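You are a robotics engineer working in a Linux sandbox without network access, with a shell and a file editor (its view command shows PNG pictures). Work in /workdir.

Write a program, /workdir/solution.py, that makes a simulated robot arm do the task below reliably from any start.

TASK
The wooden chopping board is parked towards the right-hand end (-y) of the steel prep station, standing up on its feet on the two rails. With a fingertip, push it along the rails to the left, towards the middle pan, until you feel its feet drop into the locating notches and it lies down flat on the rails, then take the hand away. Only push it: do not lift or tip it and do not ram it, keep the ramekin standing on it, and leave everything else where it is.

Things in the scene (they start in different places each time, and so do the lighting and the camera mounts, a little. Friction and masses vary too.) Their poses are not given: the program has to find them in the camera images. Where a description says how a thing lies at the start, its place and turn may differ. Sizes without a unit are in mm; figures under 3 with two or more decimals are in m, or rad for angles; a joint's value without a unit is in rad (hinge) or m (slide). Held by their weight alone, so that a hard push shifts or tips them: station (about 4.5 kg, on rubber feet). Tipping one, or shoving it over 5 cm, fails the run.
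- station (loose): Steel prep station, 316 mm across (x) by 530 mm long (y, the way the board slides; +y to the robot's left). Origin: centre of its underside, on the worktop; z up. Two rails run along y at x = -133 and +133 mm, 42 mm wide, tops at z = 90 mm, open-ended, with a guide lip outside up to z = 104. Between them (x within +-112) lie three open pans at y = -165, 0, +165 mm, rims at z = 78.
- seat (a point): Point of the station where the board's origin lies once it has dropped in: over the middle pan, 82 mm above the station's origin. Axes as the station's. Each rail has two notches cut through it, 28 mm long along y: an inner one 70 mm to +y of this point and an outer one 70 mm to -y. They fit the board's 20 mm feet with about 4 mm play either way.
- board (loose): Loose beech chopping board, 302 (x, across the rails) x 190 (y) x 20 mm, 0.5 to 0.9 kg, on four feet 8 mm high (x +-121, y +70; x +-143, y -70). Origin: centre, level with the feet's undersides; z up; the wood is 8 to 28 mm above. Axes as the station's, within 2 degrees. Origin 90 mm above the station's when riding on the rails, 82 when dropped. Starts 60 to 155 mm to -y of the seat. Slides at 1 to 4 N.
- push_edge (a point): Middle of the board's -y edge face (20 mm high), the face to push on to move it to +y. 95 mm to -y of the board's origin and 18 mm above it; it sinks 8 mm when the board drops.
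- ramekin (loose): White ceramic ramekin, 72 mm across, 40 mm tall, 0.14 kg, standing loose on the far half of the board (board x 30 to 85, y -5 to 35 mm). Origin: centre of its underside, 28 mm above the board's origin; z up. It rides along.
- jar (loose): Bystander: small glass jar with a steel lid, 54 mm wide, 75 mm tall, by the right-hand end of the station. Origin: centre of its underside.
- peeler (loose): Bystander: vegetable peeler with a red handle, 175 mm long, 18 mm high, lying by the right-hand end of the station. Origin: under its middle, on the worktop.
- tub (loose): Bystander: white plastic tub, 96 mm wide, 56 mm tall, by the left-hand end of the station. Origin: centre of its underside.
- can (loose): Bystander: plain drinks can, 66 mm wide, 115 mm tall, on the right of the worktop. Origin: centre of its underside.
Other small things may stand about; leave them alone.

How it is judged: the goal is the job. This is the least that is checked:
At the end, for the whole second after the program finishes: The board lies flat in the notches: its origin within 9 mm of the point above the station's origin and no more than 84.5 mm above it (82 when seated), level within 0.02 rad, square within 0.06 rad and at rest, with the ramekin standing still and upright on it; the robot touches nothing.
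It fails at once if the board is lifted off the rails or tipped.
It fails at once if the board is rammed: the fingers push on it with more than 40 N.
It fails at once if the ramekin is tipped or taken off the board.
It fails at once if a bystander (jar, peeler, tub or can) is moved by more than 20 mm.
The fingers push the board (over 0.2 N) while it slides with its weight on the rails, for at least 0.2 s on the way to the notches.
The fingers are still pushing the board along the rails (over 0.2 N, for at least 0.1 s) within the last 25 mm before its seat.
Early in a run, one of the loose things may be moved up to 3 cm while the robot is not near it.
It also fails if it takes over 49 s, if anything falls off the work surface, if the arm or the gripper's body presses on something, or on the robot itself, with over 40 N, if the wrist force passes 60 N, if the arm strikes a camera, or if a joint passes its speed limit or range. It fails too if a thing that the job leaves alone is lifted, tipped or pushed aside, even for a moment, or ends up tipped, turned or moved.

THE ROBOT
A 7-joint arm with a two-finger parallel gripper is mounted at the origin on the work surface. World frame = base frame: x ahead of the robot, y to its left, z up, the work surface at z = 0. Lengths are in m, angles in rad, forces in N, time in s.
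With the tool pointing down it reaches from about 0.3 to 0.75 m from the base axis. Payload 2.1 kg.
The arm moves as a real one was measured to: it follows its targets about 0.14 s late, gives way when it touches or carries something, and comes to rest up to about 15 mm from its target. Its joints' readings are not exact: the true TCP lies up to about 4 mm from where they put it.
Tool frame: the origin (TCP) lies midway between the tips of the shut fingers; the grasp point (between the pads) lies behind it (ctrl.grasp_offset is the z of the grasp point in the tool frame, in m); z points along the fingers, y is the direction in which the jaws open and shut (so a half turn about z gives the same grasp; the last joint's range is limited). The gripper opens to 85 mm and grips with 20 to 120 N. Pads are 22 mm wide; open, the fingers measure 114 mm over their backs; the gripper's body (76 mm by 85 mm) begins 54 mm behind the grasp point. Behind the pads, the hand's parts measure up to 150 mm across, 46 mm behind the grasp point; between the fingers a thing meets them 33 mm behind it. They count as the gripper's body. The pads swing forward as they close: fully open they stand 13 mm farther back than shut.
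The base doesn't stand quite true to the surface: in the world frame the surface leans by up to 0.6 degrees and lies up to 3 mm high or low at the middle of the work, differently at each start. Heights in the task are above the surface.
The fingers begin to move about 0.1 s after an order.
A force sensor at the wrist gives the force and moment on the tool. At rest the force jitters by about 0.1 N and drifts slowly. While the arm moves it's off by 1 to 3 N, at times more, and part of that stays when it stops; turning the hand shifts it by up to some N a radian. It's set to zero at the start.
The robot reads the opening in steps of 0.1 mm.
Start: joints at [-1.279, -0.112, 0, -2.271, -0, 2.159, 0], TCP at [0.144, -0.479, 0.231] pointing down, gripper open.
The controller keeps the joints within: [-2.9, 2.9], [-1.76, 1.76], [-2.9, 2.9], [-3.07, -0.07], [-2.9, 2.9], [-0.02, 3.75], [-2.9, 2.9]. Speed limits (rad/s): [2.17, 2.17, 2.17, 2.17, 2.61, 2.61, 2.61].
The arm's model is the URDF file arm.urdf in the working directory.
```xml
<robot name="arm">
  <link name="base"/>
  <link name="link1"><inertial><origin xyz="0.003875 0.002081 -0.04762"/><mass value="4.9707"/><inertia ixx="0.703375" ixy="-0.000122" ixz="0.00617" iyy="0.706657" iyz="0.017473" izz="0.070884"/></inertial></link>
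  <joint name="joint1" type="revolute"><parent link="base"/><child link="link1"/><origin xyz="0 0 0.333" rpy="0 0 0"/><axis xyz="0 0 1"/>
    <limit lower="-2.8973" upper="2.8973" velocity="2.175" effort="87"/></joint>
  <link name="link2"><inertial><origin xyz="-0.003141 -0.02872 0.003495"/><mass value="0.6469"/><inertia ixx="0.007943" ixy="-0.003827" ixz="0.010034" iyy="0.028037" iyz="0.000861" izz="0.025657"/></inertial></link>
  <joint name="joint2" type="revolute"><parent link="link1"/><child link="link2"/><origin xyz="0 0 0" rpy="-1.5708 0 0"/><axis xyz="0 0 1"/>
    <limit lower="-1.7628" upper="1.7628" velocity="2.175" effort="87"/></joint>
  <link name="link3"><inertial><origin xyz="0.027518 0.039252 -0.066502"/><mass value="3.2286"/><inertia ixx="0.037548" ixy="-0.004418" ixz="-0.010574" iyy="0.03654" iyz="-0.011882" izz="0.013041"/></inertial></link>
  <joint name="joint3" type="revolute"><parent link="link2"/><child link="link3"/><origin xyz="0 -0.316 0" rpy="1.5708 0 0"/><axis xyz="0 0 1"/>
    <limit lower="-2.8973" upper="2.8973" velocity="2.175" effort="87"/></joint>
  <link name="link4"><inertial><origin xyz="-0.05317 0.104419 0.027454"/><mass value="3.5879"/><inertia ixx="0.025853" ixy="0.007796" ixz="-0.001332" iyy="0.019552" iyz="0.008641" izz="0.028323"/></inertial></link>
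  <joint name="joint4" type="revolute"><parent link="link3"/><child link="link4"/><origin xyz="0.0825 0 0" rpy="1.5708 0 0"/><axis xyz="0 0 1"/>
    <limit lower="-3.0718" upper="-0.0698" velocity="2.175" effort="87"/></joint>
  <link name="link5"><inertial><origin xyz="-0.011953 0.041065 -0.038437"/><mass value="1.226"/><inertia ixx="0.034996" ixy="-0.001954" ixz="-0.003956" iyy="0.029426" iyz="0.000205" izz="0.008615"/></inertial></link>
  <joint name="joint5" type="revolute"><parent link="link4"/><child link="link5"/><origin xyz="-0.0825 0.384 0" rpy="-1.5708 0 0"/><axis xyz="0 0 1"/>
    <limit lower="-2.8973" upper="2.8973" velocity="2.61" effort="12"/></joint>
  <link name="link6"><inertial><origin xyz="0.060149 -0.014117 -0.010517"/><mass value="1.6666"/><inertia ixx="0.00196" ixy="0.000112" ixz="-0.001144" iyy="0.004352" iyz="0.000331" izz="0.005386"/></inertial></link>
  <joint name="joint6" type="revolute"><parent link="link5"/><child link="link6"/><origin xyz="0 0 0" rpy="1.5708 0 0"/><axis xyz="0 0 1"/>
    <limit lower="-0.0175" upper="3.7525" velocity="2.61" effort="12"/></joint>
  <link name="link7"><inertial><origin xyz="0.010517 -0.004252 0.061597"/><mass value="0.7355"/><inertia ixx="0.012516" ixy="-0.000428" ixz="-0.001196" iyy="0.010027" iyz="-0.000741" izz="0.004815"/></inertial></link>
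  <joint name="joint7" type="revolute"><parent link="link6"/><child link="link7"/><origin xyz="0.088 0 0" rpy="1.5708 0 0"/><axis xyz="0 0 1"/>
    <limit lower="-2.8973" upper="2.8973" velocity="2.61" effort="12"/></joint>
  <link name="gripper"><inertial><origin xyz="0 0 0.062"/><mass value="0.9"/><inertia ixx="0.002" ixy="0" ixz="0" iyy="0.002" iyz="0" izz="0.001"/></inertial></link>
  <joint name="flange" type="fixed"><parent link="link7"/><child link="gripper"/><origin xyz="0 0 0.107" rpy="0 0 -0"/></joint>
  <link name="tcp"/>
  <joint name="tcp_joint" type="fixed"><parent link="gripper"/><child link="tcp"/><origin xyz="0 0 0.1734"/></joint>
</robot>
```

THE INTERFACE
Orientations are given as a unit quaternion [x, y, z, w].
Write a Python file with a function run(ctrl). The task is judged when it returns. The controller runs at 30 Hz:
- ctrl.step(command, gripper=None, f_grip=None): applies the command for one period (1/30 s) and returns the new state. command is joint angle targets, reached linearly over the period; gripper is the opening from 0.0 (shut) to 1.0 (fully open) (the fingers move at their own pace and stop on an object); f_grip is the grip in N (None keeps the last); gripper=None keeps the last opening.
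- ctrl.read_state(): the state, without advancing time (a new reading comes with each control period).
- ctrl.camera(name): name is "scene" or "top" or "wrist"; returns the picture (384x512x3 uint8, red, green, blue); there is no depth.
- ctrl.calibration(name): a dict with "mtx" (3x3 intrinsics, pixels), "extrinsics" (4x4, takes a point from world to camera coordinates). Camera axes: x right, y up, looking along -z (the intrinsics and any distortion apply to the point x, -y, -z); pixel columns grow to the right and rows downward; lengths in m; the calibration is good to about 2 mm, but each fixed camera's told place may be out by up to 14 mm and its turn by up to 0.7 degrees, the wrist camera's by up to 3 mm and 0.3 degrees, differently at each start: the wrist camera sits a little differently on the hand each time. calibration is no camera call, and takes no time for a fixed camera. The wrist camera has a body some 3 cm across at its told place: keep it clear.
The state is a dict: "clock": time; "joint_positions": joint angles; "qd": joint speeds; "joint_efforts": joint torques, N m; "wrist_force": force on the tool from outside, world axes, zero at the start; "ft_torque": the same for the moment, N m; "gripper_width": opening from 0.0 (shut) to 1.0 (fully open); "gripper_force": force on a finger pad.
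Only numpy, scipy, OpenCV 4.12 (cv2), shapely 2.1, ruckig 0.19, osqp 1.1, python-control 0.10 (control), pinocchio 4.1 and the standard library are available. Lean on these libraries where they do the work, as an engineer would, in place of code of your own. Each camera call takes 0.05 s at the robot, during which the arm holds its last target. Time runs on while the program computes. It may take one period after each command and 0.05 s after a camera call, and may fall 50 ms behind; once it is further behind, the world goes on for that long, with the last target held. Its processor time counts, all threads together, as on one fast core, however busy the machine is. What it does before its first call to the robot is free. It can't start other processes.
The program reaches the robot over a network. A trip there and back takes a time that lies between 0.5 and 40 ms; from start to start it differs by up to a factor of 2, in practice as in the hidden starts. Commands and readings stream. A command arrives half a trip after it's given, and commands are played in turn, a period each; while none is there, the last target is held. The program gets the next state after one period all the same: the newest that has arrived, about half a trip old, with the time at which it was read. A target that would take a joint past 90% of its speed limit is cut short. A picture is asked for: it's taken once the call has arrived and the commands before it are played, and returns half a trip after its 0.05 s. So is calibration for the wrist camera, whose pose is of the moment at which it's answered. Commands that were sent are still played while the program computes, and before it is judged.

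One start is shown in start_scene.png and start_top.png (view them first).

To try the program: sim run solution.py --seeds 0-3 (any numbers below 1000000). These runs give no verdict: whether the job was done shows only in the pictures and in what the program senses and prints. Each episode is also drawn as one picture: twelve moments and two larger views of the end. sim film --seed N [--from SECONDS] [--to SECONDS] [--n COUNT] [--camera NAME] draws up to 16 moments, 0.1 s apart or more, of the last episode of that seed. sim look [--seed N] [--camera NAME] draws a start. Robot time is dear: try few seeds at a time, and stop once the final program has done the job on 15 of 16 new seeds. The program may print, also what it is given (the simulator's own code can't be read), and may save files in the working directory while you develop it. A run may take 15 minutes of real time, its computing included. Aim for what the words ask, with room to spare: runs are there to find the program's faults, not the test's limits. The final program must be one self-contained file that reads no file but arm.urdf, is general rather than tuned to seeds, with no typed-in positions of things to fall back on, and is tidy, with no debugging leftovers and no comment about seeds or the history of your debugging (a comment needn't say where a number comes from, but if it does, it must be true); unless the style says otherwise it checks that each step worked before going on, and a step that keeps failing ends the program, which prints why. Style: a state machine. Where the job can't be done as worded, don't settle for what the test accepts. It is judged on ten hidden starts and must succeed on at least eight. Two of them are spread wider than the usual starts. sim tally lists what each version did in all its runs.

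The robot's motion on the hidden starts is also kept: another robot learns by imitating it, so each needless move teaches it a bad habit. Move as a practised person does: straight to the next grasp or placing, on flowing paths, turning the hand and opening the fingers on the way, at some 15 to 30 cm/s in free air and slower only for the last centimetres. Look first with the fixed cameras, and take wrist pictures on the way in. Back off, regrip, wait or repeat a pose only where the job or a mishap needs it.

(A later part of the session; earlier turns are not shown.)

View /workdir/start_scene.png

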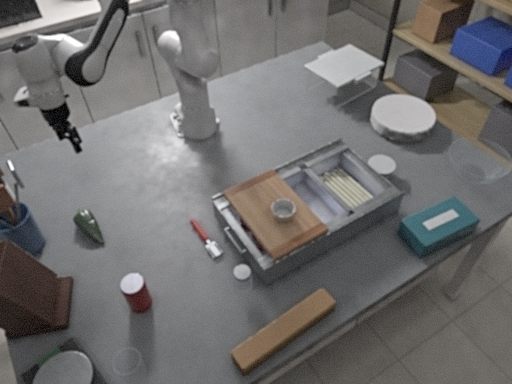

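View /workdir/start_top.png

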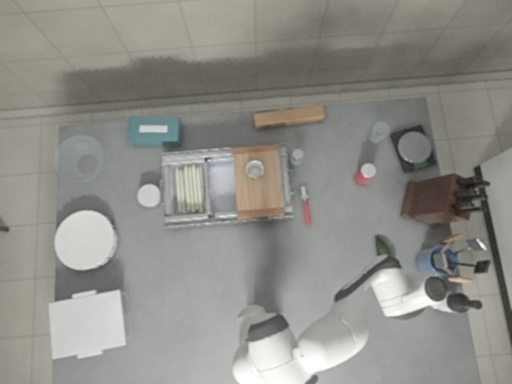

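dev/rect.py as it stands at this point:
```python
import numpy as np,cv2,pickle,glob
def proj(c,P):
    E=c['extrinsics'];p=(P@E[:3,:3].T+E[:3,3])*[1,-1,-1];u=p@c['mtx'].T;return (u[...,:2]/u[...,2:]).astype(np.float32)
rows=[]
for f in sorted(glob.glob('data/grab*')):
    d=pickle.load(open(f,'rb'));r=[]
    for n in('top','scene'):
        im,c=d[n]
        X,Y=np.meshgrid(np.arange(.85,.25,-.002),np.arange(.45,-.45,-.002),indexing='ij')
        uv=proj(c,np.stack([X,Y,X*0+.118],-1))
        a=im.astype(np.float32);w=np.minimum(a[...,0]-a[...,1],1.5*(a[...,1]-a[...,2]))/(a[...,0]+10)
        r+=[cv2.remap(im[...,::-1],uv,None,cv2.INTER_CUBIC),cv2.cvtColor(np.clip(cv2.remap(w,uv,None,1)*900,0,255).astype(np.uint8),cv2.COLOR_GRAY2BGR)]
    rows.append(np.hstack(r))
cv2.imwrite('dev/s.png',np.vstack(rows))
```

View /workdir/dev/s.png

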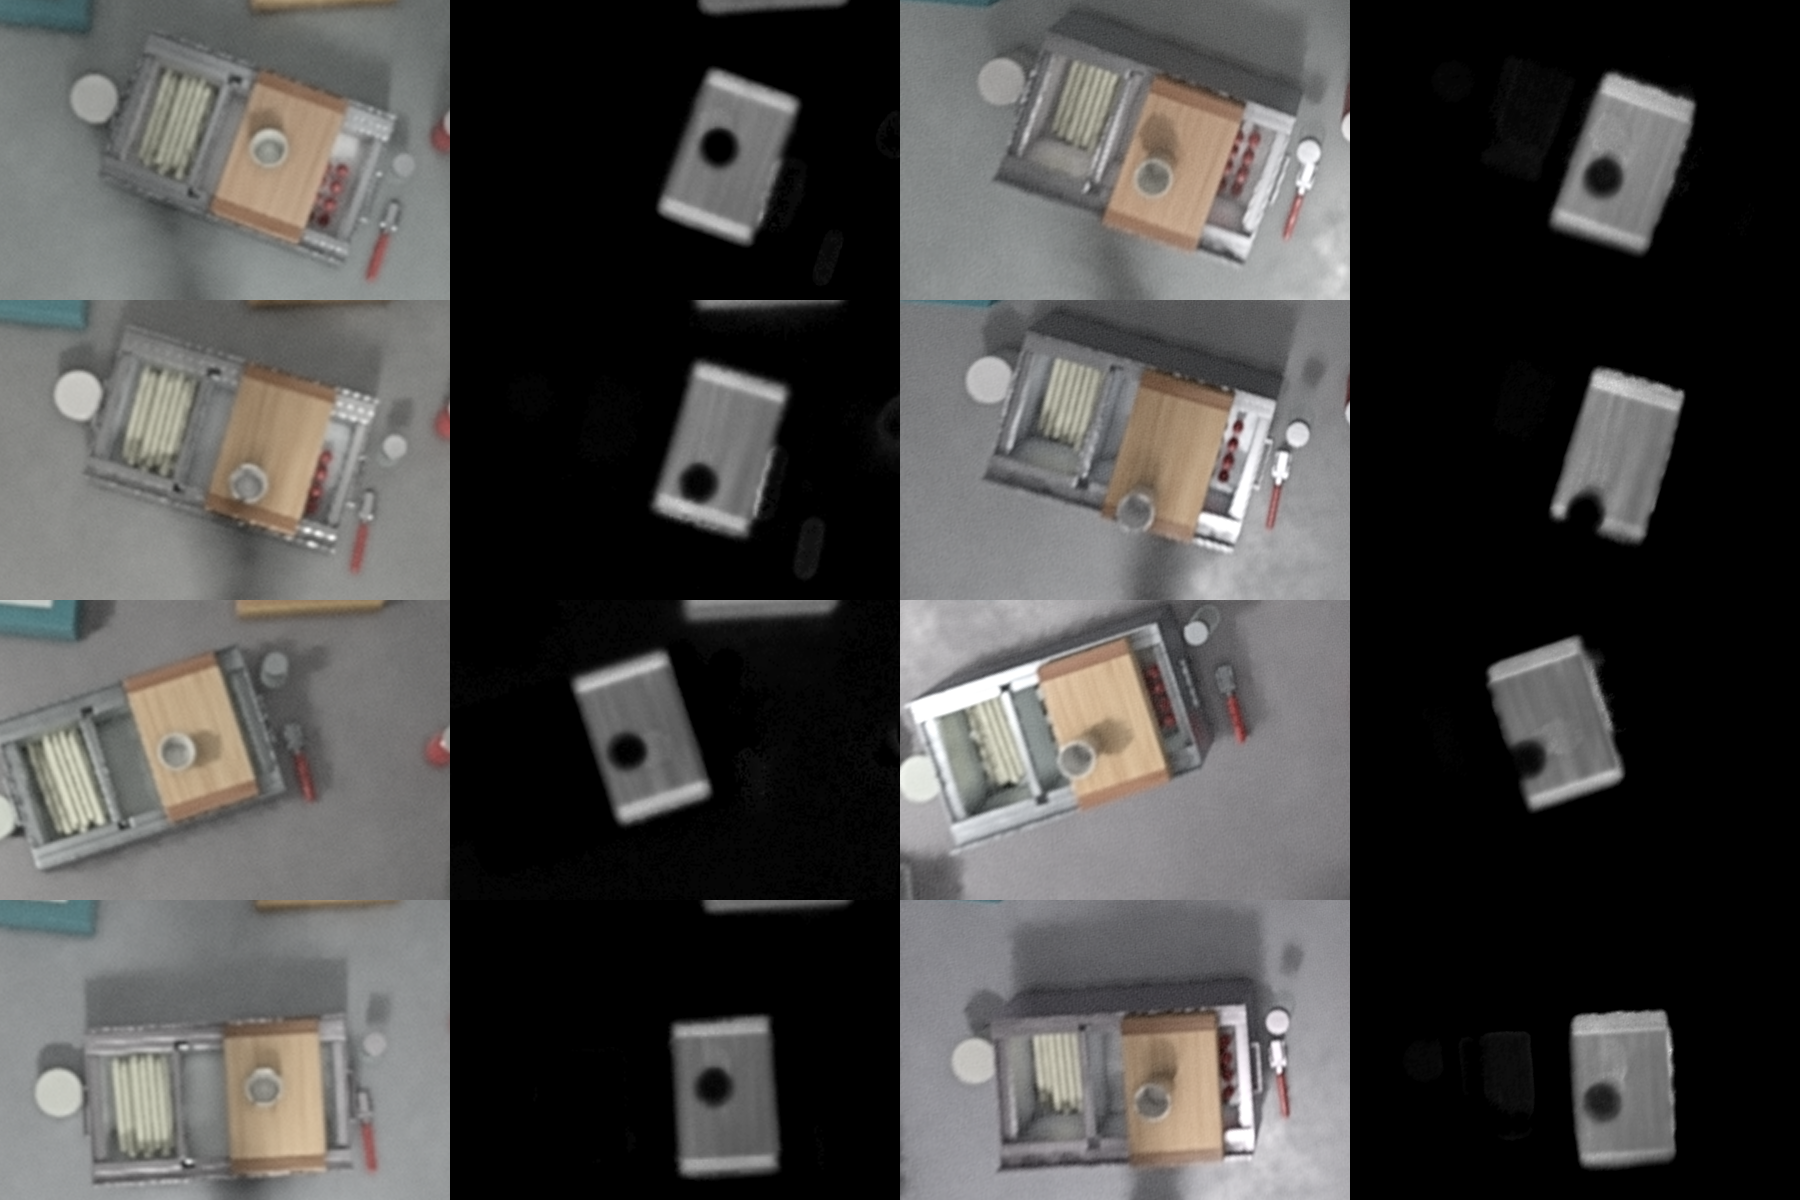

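```bash
cd /workdir; cat > solution.py <<'E'
"""Push the chopping board along the station's rails until it drops into its notches.

States: LOOK -> APPROACH -> AIM -> DESCEND -> PUSH -> WITHDRAW -> CHECK.
A pose is the array (x, y, z, yaw). The board's pose is that of the middle of its top
face; the hand's is that of the fingertip, pointing down, with the yaw of the board it faces.
"""
from collections import deque

import cv2
import numpy as np
import pinocchio as pin
from ruckig import InputParameter, OutputParameter, Ruckig
from scipy.ndimage import gaussian_filter1d, uniform_filter1d
from scipy.optimize import least_squares

DT = 1 / 30

# The board and the station, m.
BOARD_HALF = np.array([0.151, 0.095])
BOARD_THICKNESS = 0.020
BOARD_TOP = 0.118
DROP = 0.008
RAIL_TOP = 0.090
LIP_TOP = 0.104
NOTCH_X, NOTCH_Y, NOTCH_LENGTH = 0.122, 0.070, 0.028

# The fingertip's path, m and m/s.
FINGER_HALF = 0.011
TIP_DEPTH = 0.021       # below the top of the riding board
STANDOFF = 0.020        # between finger and board on the way down and up
HOVER = 0.140           # above the board, where the wrist camera sees both near corners
FREE_SPEED, TOUCH_SPEED, SLIDE_SPEED, FEEL_SPEED = 0.28, 0.04, 0.07, 0.022
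FEEL_ZONE = 0.020
OVERRUN = 0.020

STOP_FORCE = 9.0


class Failure(Exception):
    """The job cannot go on."""


def turn(yaw):
    return pin.utils.rotate("z", float(yaw))


def to_world(pose, points):
    return np.asarray(points) @ turn(pose[3]).T + pose[:3]


def to_local(pose, points):
    return (np.asarray(points) - pose[:3]) @ turn(pose[3])


def shifted(pose, y=0.0, z=0.0):
    return np.append(to_world(pose, [0.0, y, z]), pose[3])


def grid(xs, ys, z):
    x, y = np.meshgrid(xs, ys, indexing="ij")
    return np.stack([x, y, np.full_like(x, z)], axis=-1)


# ---------------------------------------------------------------- seeing

class View:
    """A picture and the place it was taken from."""

    def __init__(self, image, mtx, extrinsics):
        self.image = image
        self.matrix = np.asarray(mtx) @ np.diag([1, -1, -1]) @ np.asarray(extrinsics)[:3]
        self.centre = np.linalg.inv(extrinsics)[:3, 3]

    def sample(self, points):
        """Colours at a grid of world points, and which of the points are in the picture."""
        uvw = points @ self.matrix[:, :3].T + self.matrix[:, 3]
        uv = (uvw[..., :2] / uvw[..., 2:]).astype(np.float32)
        rows, cols = self.image.shape[:2]
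        seen = (uv[..., 0] > 1) & (uv[..., 0] < cols - 2) & (uv[..., 1] > 1) & (uv[..., 1] < rows - 2)
        rgb = cv2.remap(self.image, uv, None, cv2.INTER_LINEAR, borderMode=cv2.BORDER_REPLICATE)
        return rgb.astype(np.float32), seen


def woodiness(rgb):
    """High for orange-brown; near zero for greys, reds and greens."""
    return np.minimum(rgb[..., 0] - rgb[..., 1], 1.5 * (rgb[..., 1] - rgb[..., 2]))


def is_wood(rgb):
    return woodiness(rgb) > 0.075 * (rgb[..., 0] + 10)


def spot_board(view):
    """Rough pose of the board-sized patch of wood within the arm's reach, or None."""
    cell = 0.005
    plane = grid(np.arange(0.1, 1.0, cell), np.arange(-0.65, 0.65, cell), BOARD_TOP)
    rgb, seen = view.sample(plane)
    mask = cv2.morphologyEx((is_wood(rgb) & seen).astype(np.uint8), cv2.MORPH_OPEN, np.ones((3, 3)))
    best, least_misfit = None, 0.07
    for contour in cv2.findContours(mask, cv2.RETR_EXTERNAL, cv2.CHAIN_APPROX_SIMPLE)[0]:
        outline = plane[contour[:, 0, 1], contour[:, 0, 0], :2].astype(np.float32)
        centre, size, degrees = cv2.minAreaRect(outline)
        if size[0] < size[1]:
            size, degrees = size[::-1], degrees + 90
        misfit = np.abs(size - 2 * BOARD_HALF).sum()
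        if misfit < least_misfit:
            yaw = np.radians((degrees + 90) % 180 - 90)
            best, least_misfit = np.array([*centre, BOARD_TOP, yaw]), misfit
    return best


def trace_side(view, pose, axis, sign, reach):
    """World points where the wood ends, within reach of one side of the board's outline."""
    step, margin = 0.001, 8
    face_shows = sign * to_local(pose, view.centre)[axis] > BOARD_HALF[axis]
    z = (LIP_TOP - BOARD_TOP, -BOARD_THICKNESS)[axis] if face_shows else 0.0
    along = np.arange(0.008 - BOARD_HALF[1 - axis], BOARD_HALF[1 - axis] - 0.008, 0.005)
    span = reach + margin * step
    outward = sign * (BOARD_HALF[axis] + np.arange(-span, span, step))
    local = grid(along, outward, z)
    points = to_world(pose, local if axis else local[..., [1, 0, 2]])
    rgb, seen = view.sample(points)
    wood = is_wood(rgb)
    ends = (wood & seen)[:, :-2 * margin] & (~wood & seen)[:, 2 * margin:]
    fall = -gaussian_filter1d(woodiness(rgb), 2.0, axis=1, order=1)[:, margin:-margin] * ends
    found = np.flatnonzero(fall.max(axis=1) > 0)
    return points[found, fall.argmax(axis=1)[found] + margin]


def fit_board(view, guess, reach, height_sigma):
    """Pose that fits the board's outline, or None unless the push edge and an end are seen."""
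    sides = [(0, -1), (0, 1), (1, -1), (1, 1)]
    traces = [trace_side(view, guess, axis, sign, reach) for axis, sign in sides]
    side = np.repeat(np.arange(4), [len(trace) for trace in traces])
    axis, sign = np.array(sides)[side].T
    points = np.vstack(traces)
    rays = points - view.centre
    scale = 0.0015

    def misfits(pose):
        hits = points + rays * (pose[2] - guess[2]) / rays[:, 2:]
        gaps = sign * to_local(pose, hits)[np.arange(len(hits)), axis] - BOARD_HALF[axis]
        return np.append(gaps, scale * (pose[2] - guess[2]) / height_sigma)

    fit = least_squares(misfits, guess, loss="soft_l1", f_scale=scale, xtol=1e-5, max_nfev=20)
    support = np.bincount(side[np.abs(fit.fun[:-1]) < 0.006], minlength=4)
    return fit.x if support[2] >= 20 and support[:2].max() >= 4 else None


def notch_darkness(view, board, distances):
    """How much darker than the rails the inner notches' places are, for each distance to the seat."""
    step = distances[1] - distances[0]
    length = round(NOTCH_LENGTH / step)
    pad = 2 * length
    ys = NOTCH_Y + distances[0] + step * np.arange(-pad, len(distances) + pad)
    total = np.zeros(len(distances))
    for sign in (-1, 1):
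        xs = sign * NOTCH_X + np.arange(-0.014, 0.0141, 0.002)
        rgb, _ = view.sample(to_world(board, grid(xs, ys, RAIL_TOP - BOARD_TOP)))
        shade = uniform_filter1d(np.log(rgb.mean(axis=-1) + 10), 7, axis=0)[3:-3]
        inside = uniform_filter1d(shade, length * 3 // 4 | 1, axis=1)
        beside = uniform_filter1d(shade, length // 3 | 1, axis=1)
        gap = length * 3 // 4
        dip = np.minimum(np.roll(beside, gap, axis=1), np.roll(beside, -gap, axis=1)) - inside
        total += dip[:, pad:-pad].max(axis=0)
    return total


def survey(views):
    """The board's pose and its distance to the seat from the fixed cameras, or None."""
    distances = np.arange(0.025, 0.195, 0.001)
    poses, darkness = [], []
    for view in views:
        pose = spot_board(view)
        if pose is not None:
            pose = fit_board(view, pose, reach=0.02, height_sigma=0.0005)
        if pose is not None:
            poses.append(pose)
            darkness.append(notch_darkness(view, pose, distances))
    if not poses:
        return None
    darkness = gaussian_filter1d(np.mean(darkness, axis=0), 2.0)
    if darkness.max() < 0.15:
        return None
    return np.mean(poses, axis=0), distances[darkness.argmax()]


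# ---------------------------------------------------------------- moving

class Stroke:
    """A straight, jerk-limited change of the hand's pose. Strokes that overlap add up to a curve."""

    def __init__(self, change, speed, acceleration):
        self.length = max(np.linalg.norm(change * [1, 1, 1, 0.2]), 1e-6)
        self.direction = change / self.length
        self.planner, self.now, self.next = Ruckig(1, DT), InputParameter(1), OutputParameter(1)
        self.now.current_position = [0.0]
        self.now.target_position = [self.length]
        self.now.max_acceleration = [acceleration]
        self.now.max_jerk = [6 * acceleration]
        self.set_speed(speed)

    def set_speed(self, speed):
        self.now.max_velocity = [speed]

    @property
    def remaining(self):
        return self.length - self.now.current_position[0]

    def advance(self):
        self.planner.update(self.now, self.next)
        self.next.pass_to_input(self.now)


class Arm:
    """Leads the fingertip along strokes, and trims out the amount by which the arm sags off them."""

    LAG = 0.16
    TRIM_RATE = 2.5
    TRIM_LIMIT = 0.025

    def __init__(self, ctrl):
        self.ctrl = ctrl
        self.model = pin.buildModelFromUrdf("arm.urdf")
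        self.data = self.model.createData()
        self.tcp = self.model.getFrameId("tcp")
        self.state = ctrl.read_state()
        self.joints = np.array(self.state["joint_positions"])
        tool = self.tool()
        self.goal = np.append(tool.translation, np.arctan2(tool.rotation[0, 0], -tool.rotation[1, 0]))
        self.strokes = []
        self.trim = np.zeros(3)
        self.trail = deque([np.append(self.clock, self.goal[:3])], maxlen=20)
        self.forces = deque([self.state["wrist_force"]], maxlen=3)

    @property
    def clock(self):
        return self.state["clock"]

    @property
    def tip(self):
        return self.tool().translation

    @property
    def force(self):
        return np.mean(self.forces, axis=0)

    @property
    def reference(self):
        return self.goal - sum(stroke.remaining * stroke.direction for stroke in self.strokes)

    def tool(self, joints=None):
        joints = self.state["joint_positions"] if joints is None else joints
        pin.framesForwardKinematics(self.model, self.data, np.asarray(joints))
        return self.data.oMf[self.tcp].copy()

    def head_for(self, pose, speed=FREE_SPEED, acceleration=0.7):
        stroke = Stroke(pose - self.goal, speed, acceleration)
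        self.strokes.append(stroke)
        self.goal = pose
        return stroke

    def halt(self):
        self.goal, self.strokes = self.reference, []

    def solve(self, position, yaw):
        """Joint angles for a fingertip pose, near the last ones and with the elbow upright."""
        rotation = turn(yaw - np.pi / 2) @ np.diag([1.0, -1.0, -1.0])
        joints = self.joints.copy()
        for _ in range(3):
            tool = self.tool(joints)
            error = np.append(position - tool.translation, pin.log3(rotation @ tool.rotation.T))
            jacobian = pin.computeFrameJacobian(self.model, self.data, joints, self.tcp,
                                                pin.LOCAL_WORLD_ALIGNED)
            jacobian[:, 2] = 0.0
            joints += jacobian.T @ np.linalg.solve(jacobian @ jacobian.T + 1e-4 * np.eye(6), error)
        return np.clip(joints, self.model.lowerPositionLimit + 0.05, self.model.upperPositionLimit - 0.05)

    def step(self, yielding=None):
        """One control period. The trim leaves the arm free to give way along the axis `yielding`."""
        for stroke in self.strokes:
            stroke.advance()
        self.strokes = [stroke for stroke in self.strokes if stroke.remaining > 1e-7]
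        reference = self.reference
        self.joints = self.solve(reference[:3] + self.trim, reference[3])
        self.state = self.ctrl.step(self.joints, gripper=0.0)
        self.forces.append(self.state["wrist_force"])
        self.trail.append(np.append(self.clock, reference[:3]))

        times, *path = np.transpose(self.trail)
        error = np.array([np.interp(self.clock - self.LAG, times, axis) for axis in path]) - self.tip
        if yielding is not None:
            error -= yielding * (error @ yielding)
        self.trim = np.clip(self.trim + self.TRIM_RATE * DT * error, -self.TRIM_LIMIT, self.TRIM_LIMIT)


# ---------------------------------------------------------------- the job

class Job:
    """The state machine: each state is a method that returns the next state, or None when done."""

    def __init__(self, ctrl):
        self.ctrl = ctrl
        self.arm = Arm(ctrl)
        wrist = ctrl.calibration("wrist")
        self.wrist_mtx = wrist["mtx"]
        self.camera_from_tool = wrist["extrinsics"] @ self.arm.tool().homogeneous
        self.board = None
        self.to_seat = None

    def fixed_view(self, name):
        calibration = self.ctrl.calibration(name)
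        return View(self.ctrl.camera(name), calibration["mtx"], calibration["extrinsics"])

    def wrist_view(self):
        before = self.arm.state
        image = self.ctrl.camera("wrist")
        after = self.ctrl.read_state()
        joints = (np.asarray(before["joint_positions"]) + after["joint_positions"]) / 2
        return View(image, self.wrist_mtx, self.camera_from_tool @ self.arm.tool(joints).inverse().homogeneous)

    def behind_board(self, height):
        return shifted(self.board, -BOARD_HALF[1] - FINGER_HALF - STANDOFF, height)

    def look(self):
        self.board, self.to_seat = survey([self.fixed_view("top"), self.fixed_view("scene")])
        print(self.board, self.to_seat)
        return self.approach

    def approach(self):
        stroke = self.arm.head_for(self.behind_board(HOVER))
        while stroke.remaining > 0.002:
            self.arm.step()
        return self.aim

    def aim(self):
        view = self.wrist_view()
        self.board = fit_board(view, self.board, 0.06, 0.01)
        print(self.board)
        return self.descend

    def descend(self):
        self.arm.head_for(self.behind_board(HOVER))
        stroke = self.arm.head_for(self.behind_board(-TIP_DEPTH), 0.2, 0.5)
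        while self.arm.tip[2] > self.arm.goal[2] + 0.008:
            self.arm.step()
        return self.push

    def push(self):
        arm = self.arm
        ahead = turn(self.board[3])[:, 1]
        seated = shifted(arm.goal, STANDOFF + self.to_seat)
        stroke = arm.head_for(shifted(seated, OVERRUN + 0.02), TOUCH_SPEED, 0.2)
        zero = arm.force
        while arm.strokes:
            left = (seated[:3] - arm.tip) @ ahead
            if left < FEEL_ZONE + 0.015:
                stroke.set_speed(FEEL_SPEED)
            elif left < self.to_seat:
                stroke.set_speed(SLIDE_SPEED)
            arm.step(ahead)
            if (zero - arm.force) @ ahead > STOP_FORCE:
                break
        print("left", left)
        arm.halt()
        self.board = shifted(self.board, self.to_seat - left)
        return self.withdraw

    def withdraw(self):
        arm = self.arm
        ahead = turn(self.board[3])[:, 1]
        start = arm.tip
        arm.head_for(self.behind_board(-TIP_DEPTH))
        while arm.strokes and (start - arm.tip) @ ahead < 0.003:
            arm.step(ahead)
        arm.head_for(self.behind_board(HOVER))
        while arm.strokes:
            arm.step()
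        for _ in range(6):
            arm.step()
        return self.check

    def check(self):
        print(self.board, fit_board(self.wrist_view(), self.board, 0.03, 0.02))
        return None


def run(ctrl):
    cv2.setNumThreads(1)
    job = Job(ctrl)
    state = job.look
    try:
        while state is not None:
            print(f"{job.arm.clock:5.2f} s  {state.__name__}")
            state = state()
    except Failure as failure:
        print(f"Stopped in {state.__name__}: {failure}")
E
cat > dev/wrap.py <<'E'

_run=run
def run(ctrl):
    import pickle
    np.set_printoptions(precision=4,suppress=True)
    L={'steps':[],'pics':[],'cal':{}}
    class C:
        def step(s,q,**k):
            st=ctrl.step(q,**k);L['steps'].append((np.array(q),st));return st
        def read_state(s): 
            st=ctrl.read_state()
            if L['pics']: L['pics'][-1].append(st)
            return st
        def camera(s,n):
            im=ctrl.camera(n);L['pics'].append([n,len(L['steps']),im]);return im
        def calibration(s,n):
            c=ctrl.calibration(n);L['cal'].setdefault(n,c);return c
    L['views']=[];vi=View.__init__
    def init(s,*a): L['views'].append(a);vi(s,*a)
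    View.__init__=init
    L['ref']=[];so=Arm.solve
    def solve(s,*a): L['ref'].append(s.reference);return so(s,*a)
    Arm.solve=solve
    try: _run(C())
    finally:
        L['end']={n:(ctrl.camera(n),ctrl.calibration(n)) for n in('top','scene','wrist')}
        name='data/log_%d.pkl'%(int(abs(L['cal']['top']['extrinsics']).sum()*1e6)%1000000)
        pickle.dump(L,open(name,'wb'));print(name)
E
cat > dev/go.sh <<'E'
cd /workdir; cat solution.py $2 dev/wrap.py > dev/logged.py; sim run dev/logged.py --seeds $1 | tee dev/out.txt
awk '/^seed/{s=$2;sub(":","",s)} /data\/log_/{system("mv "$1" data/s"s".pkl")}' dev/out.txt
E
python3 - <<'E'
import sys;sys.path.insert(0,'/workdir')
from solution import *
import pickle,glob,time
np.set_printoptions(precision=4,suppress=True)
D=np.arange(.025,.195,.001)
for f in sorted(glob.glob('data/grab*')):
    d=pickle.load(open(f,'rb'))
    vs=[View(d[n][0],**d[n][1]) for n in('top','scene')]
    for v in vs:
        p=spot_board(v);q=fit_board(v,p,.02,.0005);k=notch_darkness(v,q,D);print(p,q,D[k.argmax()].round(3),k.max().round(2),k[abs(D-D[k.argmax()])>.025].max().round(2))
    t=time.process_time();print(survey(vs),time.process_time()-t)
E
```

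```text
[ 0.5362 -0.1098  0.118  -0.3456] [ 0.5364 -0.1083  0.1242 -0.342 ] 0.069 0.93 0.26
[ 0.5234 -0.0993  0.118  -0.353 ] [ 0.5334 -0.1046  0.1375 -0.3401] 0.069 0.37 0.09
(array([ 0.5349, -0.1065,  0.1308, -0.341 ]), np.float64(0.06900000000000003)) 0.014855821999999907
[ 0.5507 -0.0951  0.118  -0.2861] [ 0.5504 -0.0916  0.1278 -0.279 ] 0.087 0.86 0.1
[ 0.542  -0.087   0.118  -0.3029] [ 0.543  -0.0868  0.1259 -0.2861] 0.085 0.99 0.02
(array([ 0.5467, -0.0892,  0.1269, -0.2825]), np.float64(0.08600000000000005)) 0.0134911310000001
[0.5762 0.0662 0.118  0.3218] [0.5772 0.0683 0.1178 0.3164] 0.116 1.09 0.13
[0.606  0.0372 0.118  0.3097] [0.5939 0.0509 0.11   0.3111] 0.116 1.53 0.04
(array([0.5856, 0.0596, 0.1139, 0.3137]), np.float64(0.11700000000000008)) 0.012687990000000093
[ 0.4582 -0.1004  0.118   0.0425] [ 0.4565 -0.0993  0.1215  0.0644] 0.114 0.48 0.31
[ 0.4736 -0.0974  0.118   0.0476] [ 0.4626 -0.0876  0.1097  0.0621] 0.11 0.66 0.02
(array([ 0.4595, -0.0935,  0.1156,  0.0633]), np.float64(0.11100000000000007)) 0.014070721000000175
```

```bash
cd /workdir; sed -i 's/height_sigma=0.0005/height_sigma=1e-6/' solution.py; bash dev/go.sh 1-2; ls -t pics | head -3
cat > dev/plot.py <<'E'
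import sys;sys.path.insert(0,'/workdir')
from solution import *
import pickle,matplotlib;matplotlib.use('Agg');import matplotlib.pyplot as plt
m=pin.buildModelFromUrdf('arm.urdf');dd=m.createData()
def fk(q): pin.framesForwardKinematics(m,dd,q);return dd.oMf[m.getFrameId('tcp')].copy()
S=sys.argv[1:];fig,ax=plt.subplots(5,len(S),figsize=(max(9,18/len(S))*len(S) if len(S)<3 else 20,13),squeeze=False)
for j,s in enumerate(S):
    L=pickle.load(open(f'data/s{s}.pkl','rb'));ref=np.array(L['ref']);R=turn(ref[-1,3])
    t=np.array([x[1]['clock'] for x in L['steps']]);T=[fk(x[1]['joint_positions']) for x in L['steps']];Tc=[fk(x[0]) for x in L['steps']]
    p=np.array([x.translation for x in T])@R;c=np.array([x.translation for x in Tc])@R;r=ref[:,:3]@R
    F=np.array([x[1]['wrist_force'] for x in L['steps']])@R
    o=r[-1]*[1,1,0]
    ax[0,j].plot(t,(p-o)*1e3);ax[0,j].set_prop_cycle(None);ax[0,j].plot(t,(r-o)*1e3,':');ax[0,j].set_title(s)
    rl=np.array([np.interp(t-.16,t,a) for a in r.T]).T
    ax[1,j].plot(t,(p-rl)*1e3);ax[1,j].set_prop_cycle(None);ax[1,j].plot(t,(c-r)*1e3,':');ax[1,j].set_title('err, trim')
    ax[2,j].plot(t,F);ax[2,j].set_title('F')
    ax[3,j].plot(t[1:],np.linalg.norm(np.diff(p,axis=0),axis=1)/np.maximum(np.diff(t),1e-3));ax[3,j].set_title('speed')
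    ax[4,j].plot(t,[np.degrees(pin.log3(a.rotation@b.rotation.T))@R for a,b in zip(T,Tc)]);ax[4,j].set_title('rot err')
for a in ax.flat:a.grid()
plt.tight_layout();plt.savefig('dev/p.png',dpi=90)
E
python3 dev/plot.py 1 2
python3 -c "
import pickle,cv2,numpy as np
cv2.imwrite('dev/s.png',cv2.resize(np.vstack([np.hstack([p[2][...,::-1] for p in pickle.load(open(f'data/s{s}.pkl','rb'))['pics'] if p[0]=='wrist']) for s in (1,2)]),None,fx=1.5,fy=1.5))"
```

View /workdir/dev/p.png

View /workdir/dev/s.png

```text
seed 1: ran (11.78 s)
  peaks (forces smoothed over 0.04 s; joint_speed as a share of its limit): {'wrist_N': 10.06, 'joint_speed': 0.31}
  printed:
     0.00 s  look
    [0.5882 0.0574 0.118  0.3119] 0.11600000000000008
     0.00 s  approach
     2.88 s  aim
    [0.5847 0.0519 0.115  0.3203]
     2.88 s  descend
     4.22 s  push
    left -0.002339976044872201
     8.25 s  withdraw
    10.18 s  check
    [0.5474 0.1642 0.115  0.3203] [0.5432 0.1631 0.1083 0.3192]
    data/log_618755.pkl
seed 2: ran (10.65 s)
  peaks (forces smoothed over 0.04 s; joint_speed as a share of its limit): {'wrist_N': 10.03, 'joint_speed': 0.36}
  printed:
     0.00 s  look
    [ 0.5447 -0.0877  0.118  -0.2886] 0.08700000000000005
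     0.00 s  approach
     2.28 s  aim
    [ 0.5447 -0.0914  0.1128 -0.2834]
     2.28 s  descend
     3.62 s  push
    left -0.0027832805581815396
     7.12 s  withdraw
     9.05 s  check
    [ 0.5698 -0.0052  0.1128 -0.2834] [ 0.5663 -0.005   0.1076 -0.2836]
    data/log_736193.pkl
seed 1 drawn, picture: /workdir/pics/film_6_1.png
seed 2 drawn, picture: /workdir/pics/film_6_2.png
2 run
film_6_2.png
film_6_1.png
look_37.png
```

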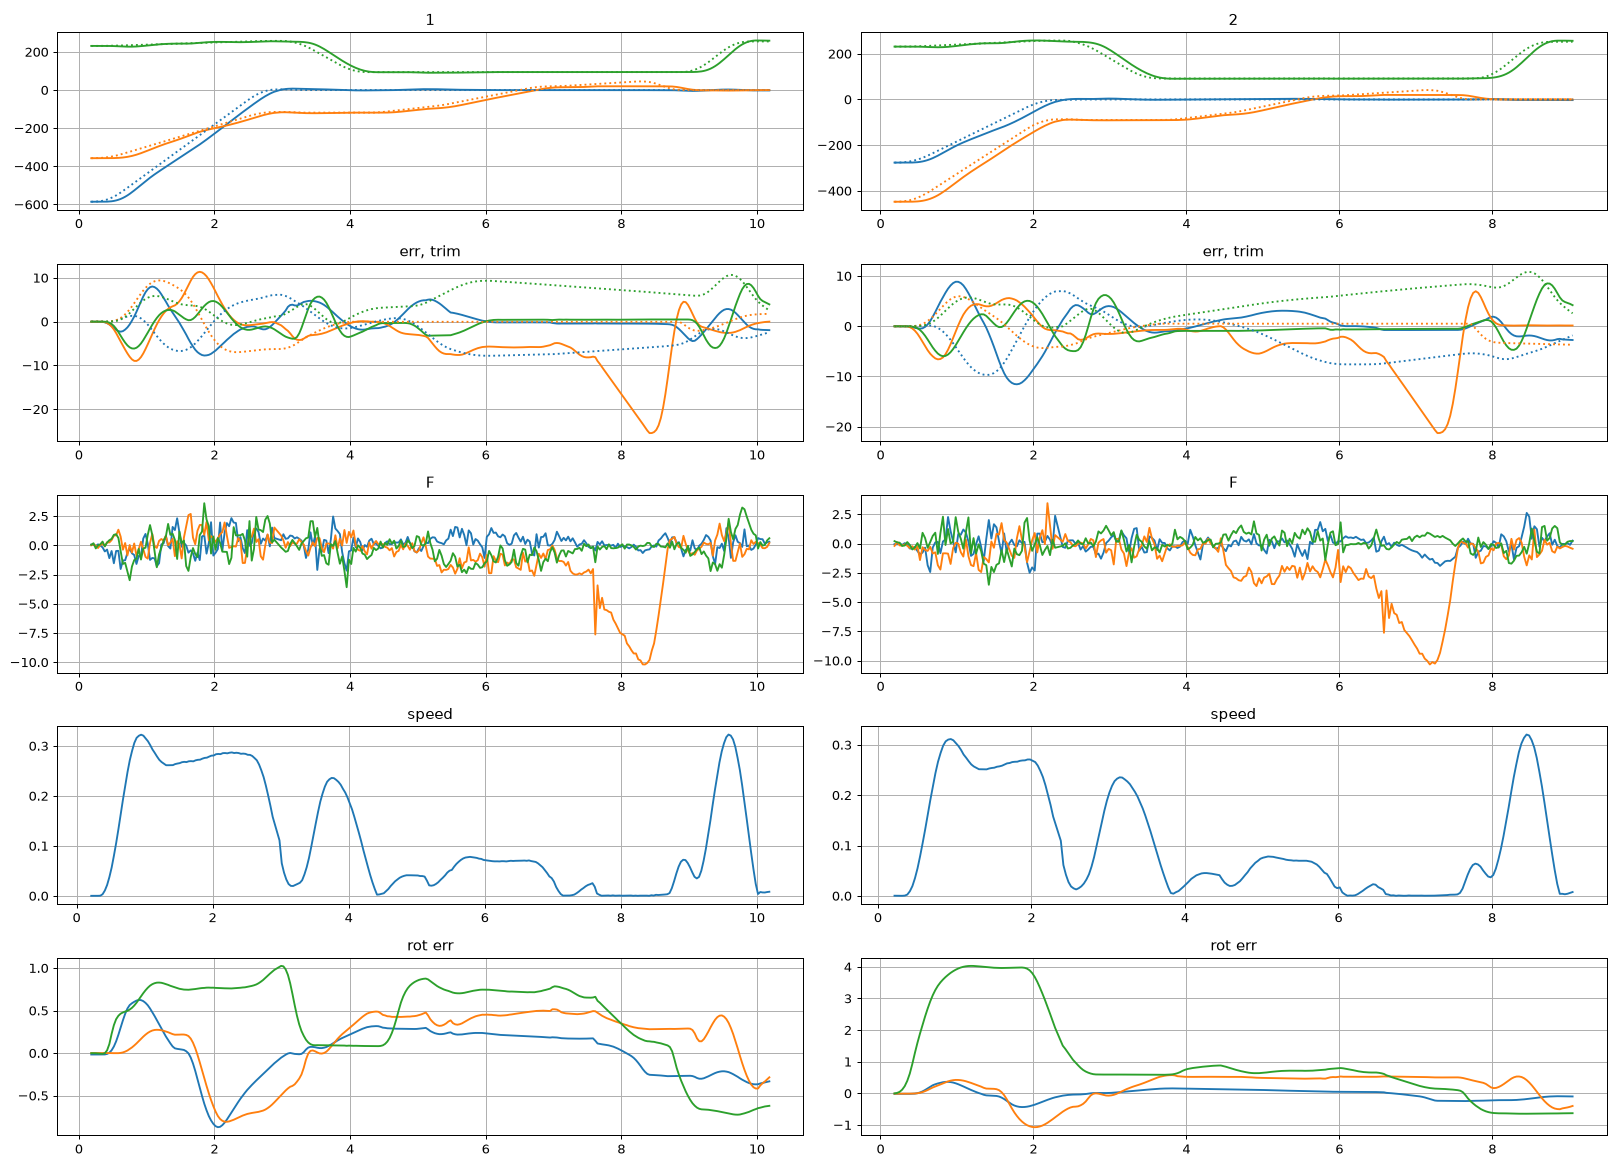

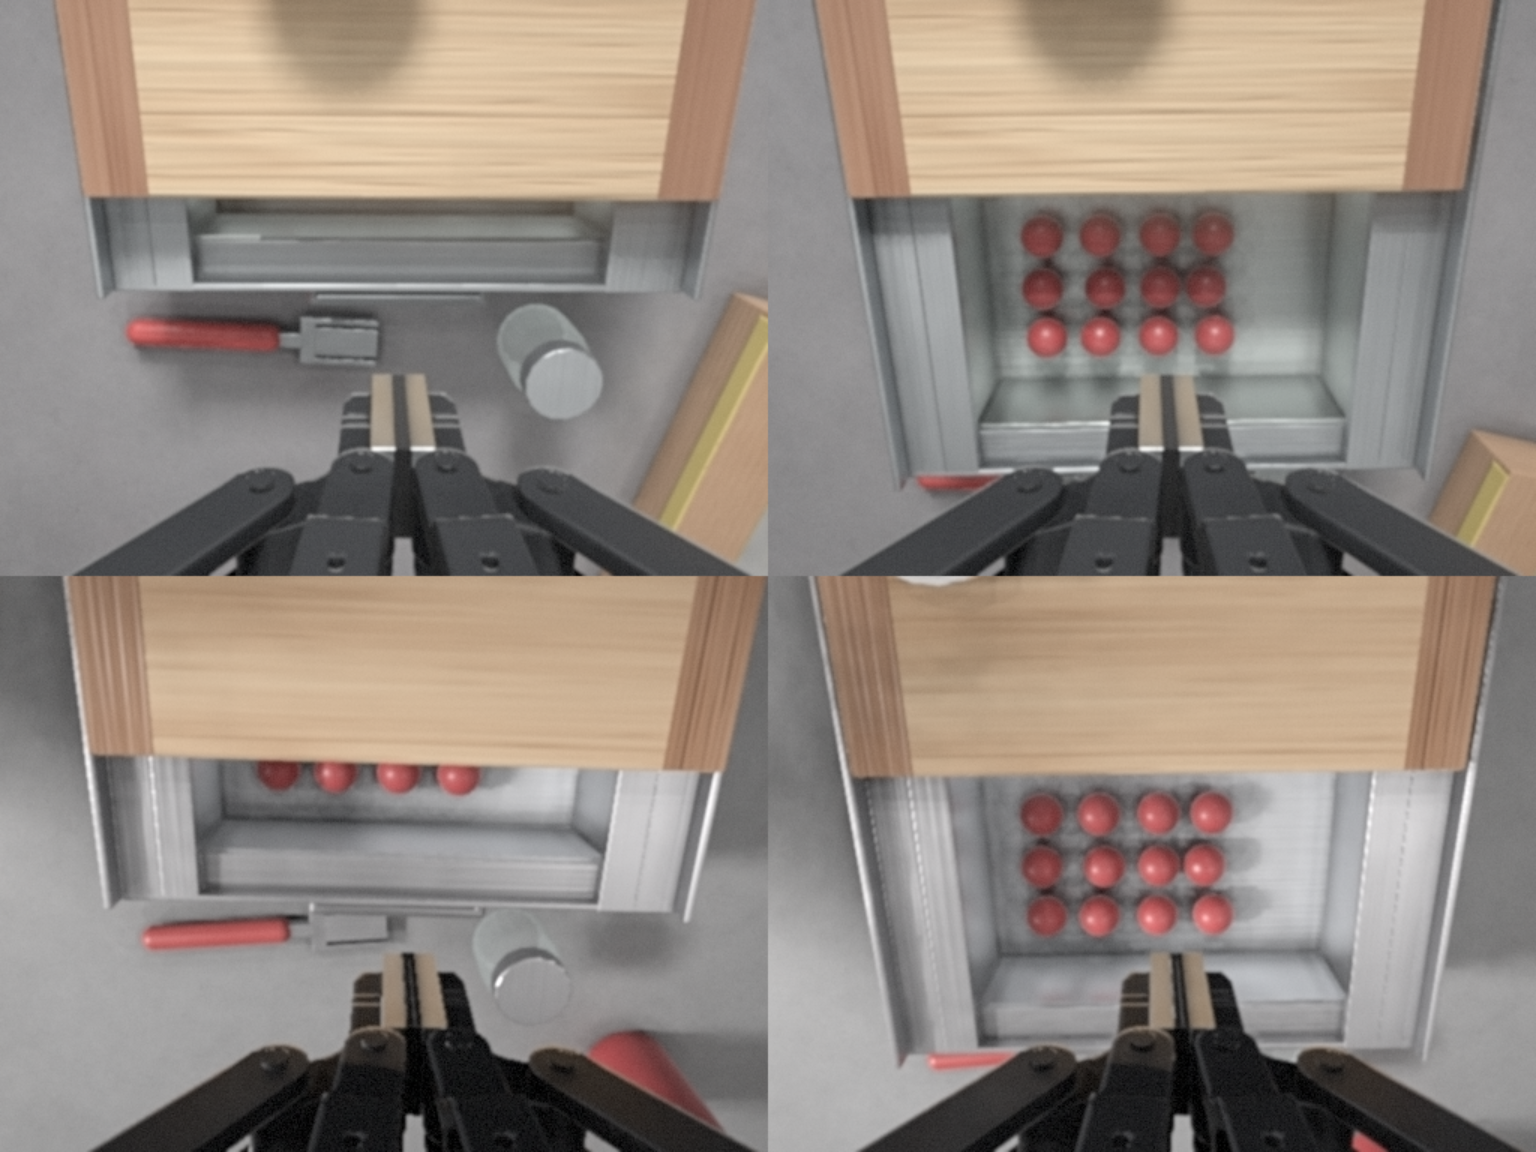

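View /workdir/pics/film_6_2.png

```bash
cd /workdir; python3 - <<'E'
from solution import *
import pickle
np.set_printoptions(precision=4,suppress=True,linewidth=160)
for s in (1,2):
    L=pickle.load(open(f'data/s{s}.pkl','rb'))
    for p in L['pics'][2:]:
        i=p[1];print([round(x[1]['clock'],3) for x in L['steps'][i-3:i]],p[3]['clock'],[round(x[1]['clock'],3) for x in L['steps'][i:i+4]])
    g={1:([0.5847,0.0519,0.115,0.3203],[0.5432,0.1631,0.1083,0.3192]),2:([0.5447,-0.0914,0.1128,-0.2834],[0.5663,-0.005,0.1076,-0.2836])}[s]
    for a,p in zip(L['views'][2:],g):
        v=View(*a);p=np.array(p)
        for ax,sg in((0,-1),(0,1),(1,-1)): print(((sg*to_local(p,trace_side(v,p,ax,sg,.02))[:,ax]-BOARD_HALF[ax])*1e3).round(1))
    for n in('top','scene'):
        v=View(L['end'][n][0],**L['end'][n][1]);p=spot_board(v);print(n,p)
E
```

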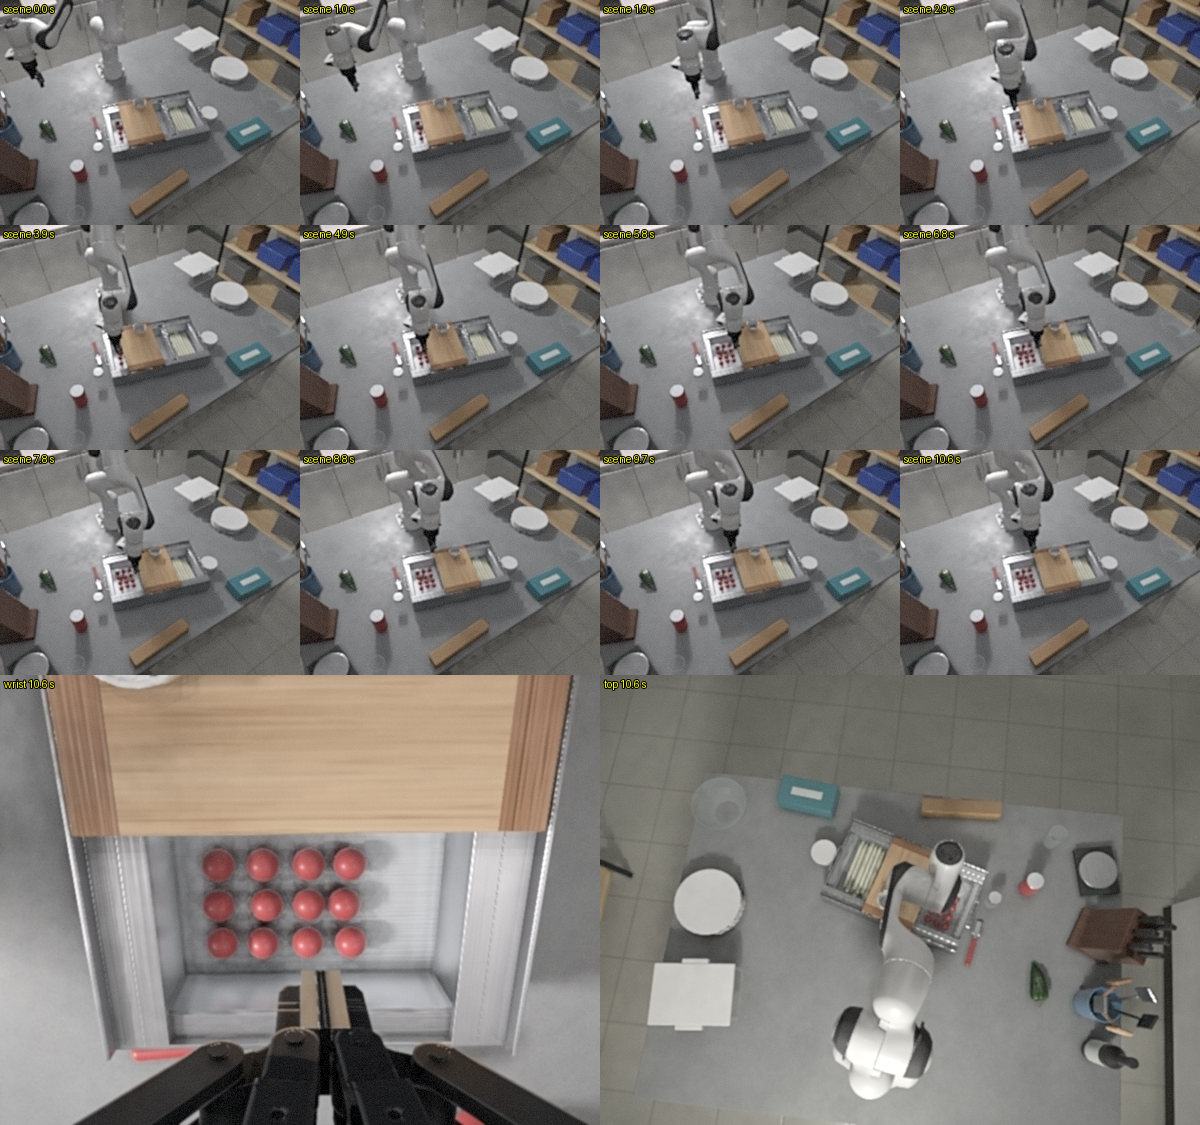

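```text
[2.817, 2.85, 2.883] 2.95 [2.983, 3.017, 3.05, 3.083]
[10.117, 10.15, 10.183] 10.25 []
[0. 0. 0. 0. 0. 0. 0. 0. 0. 0. 0. 0. 0. 0. 0. 0.]
[-0. -0. -0. -0.  1. -0. -0.  1.  1.  1.  0.  1.  0. -1. -2. -3.]
[ 0.  0.  0.  0.  0.  0.  0.  0.  0.  0.  0.  0.  0.  0.  0.  0.  0.  0.  0.  0.  0.  0.  0.  0.  0.  0.  0.  0.  0.  0.  0.  0.  0.  0.  0.  0.  0.  0. -0.
  0.  0.  0.  0.  0.  0.  0.  0.  0.  0.  0.  1.  0.  1.  0.  0.  0.  0.  0.]
[ 0.  0.  0.  0.  0. -1.  0.  0.  0.  0.  0.  0.  0.  0.  0.  0.]
[ 0.  0. -0.  0.  0. -0.  0.  0.  0.  0.  0.  0.  0.  0.  0.  0.]
[ 1.  1.  0.  1.  0.  0.  0.  0.  0.  0.  0.  0.  0.  0.  0.  0.  0.  0.  0.  0.  0.  0.  0.  0. -1.  0.  0.  0.  0.  0. -1.  0.  0. -1. -1.  0.  0.  0.  0.
  0.  0.  0.  0.  0.  0.  0.  0.  0.  0.  0.  0.  0.  0.  0.  0.  0.  0.  0.]
top None
scene [0.5715 0.143  0.118  0.3218]
[2.217, 2.25, 2.283] 2.35 [2.383, 2.417, 2.45, 2.483]
[8.983, 9.017, 9.05] 9.1167 []
[-0.  0.  0.  0.  0.  0.  0. -0.  0.  0.  0.  0.  0.  0.]
[ 1.  1.  1.  1.  1.  1.  1.  1.  1.  0. -1. -2. -3. -4.]
[-1. -1. -1. -1. -1. -1. -1. -1.  0.  0.  0.  0.  0.  0.  0.  0.  0.  0.  0.  0.  1.  0.  0.  1.  0.  0.  0.  0.  1.  1.  1.  1.  1.  1.  1.  1.  0.  0.  0.
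  0.  0.  0.  0.  0.  0.  0.  0.  0.  0.  0.  0.  0.  0.  0.  0.  0.  0.  0.]
[ 0.  0.  0.  0.  0.  0.  0.  0.  0.  0.  0.  0. -0.  0.  0.  0.  0.]
[-0.  0.  0.  0. -0.  0.  0.  0.  0. -0.  0.  0.  0.  0.  0.  0.]
[0. 0. 0. 0. 0. 0. 1. 0. 1. 1. 0. 0. 0. 0. 0. 0. 0. 0. 0. 0. 0. 0. 0. 0. 0. 0. 0. 1. 1. 1. 1. 0. 0. 0. 1. 0. 0. 0. 0. 0. 0. 0. 0. 0. 0. 0. 0. 0. 1. 0. 0. 0. 0.
 0. 0. 0. 0. 0.]
top [ 0.582   0.016   0.118  -0.3218]
scene [ 0.5694 -0.0013  0.118  -0.2915]
```

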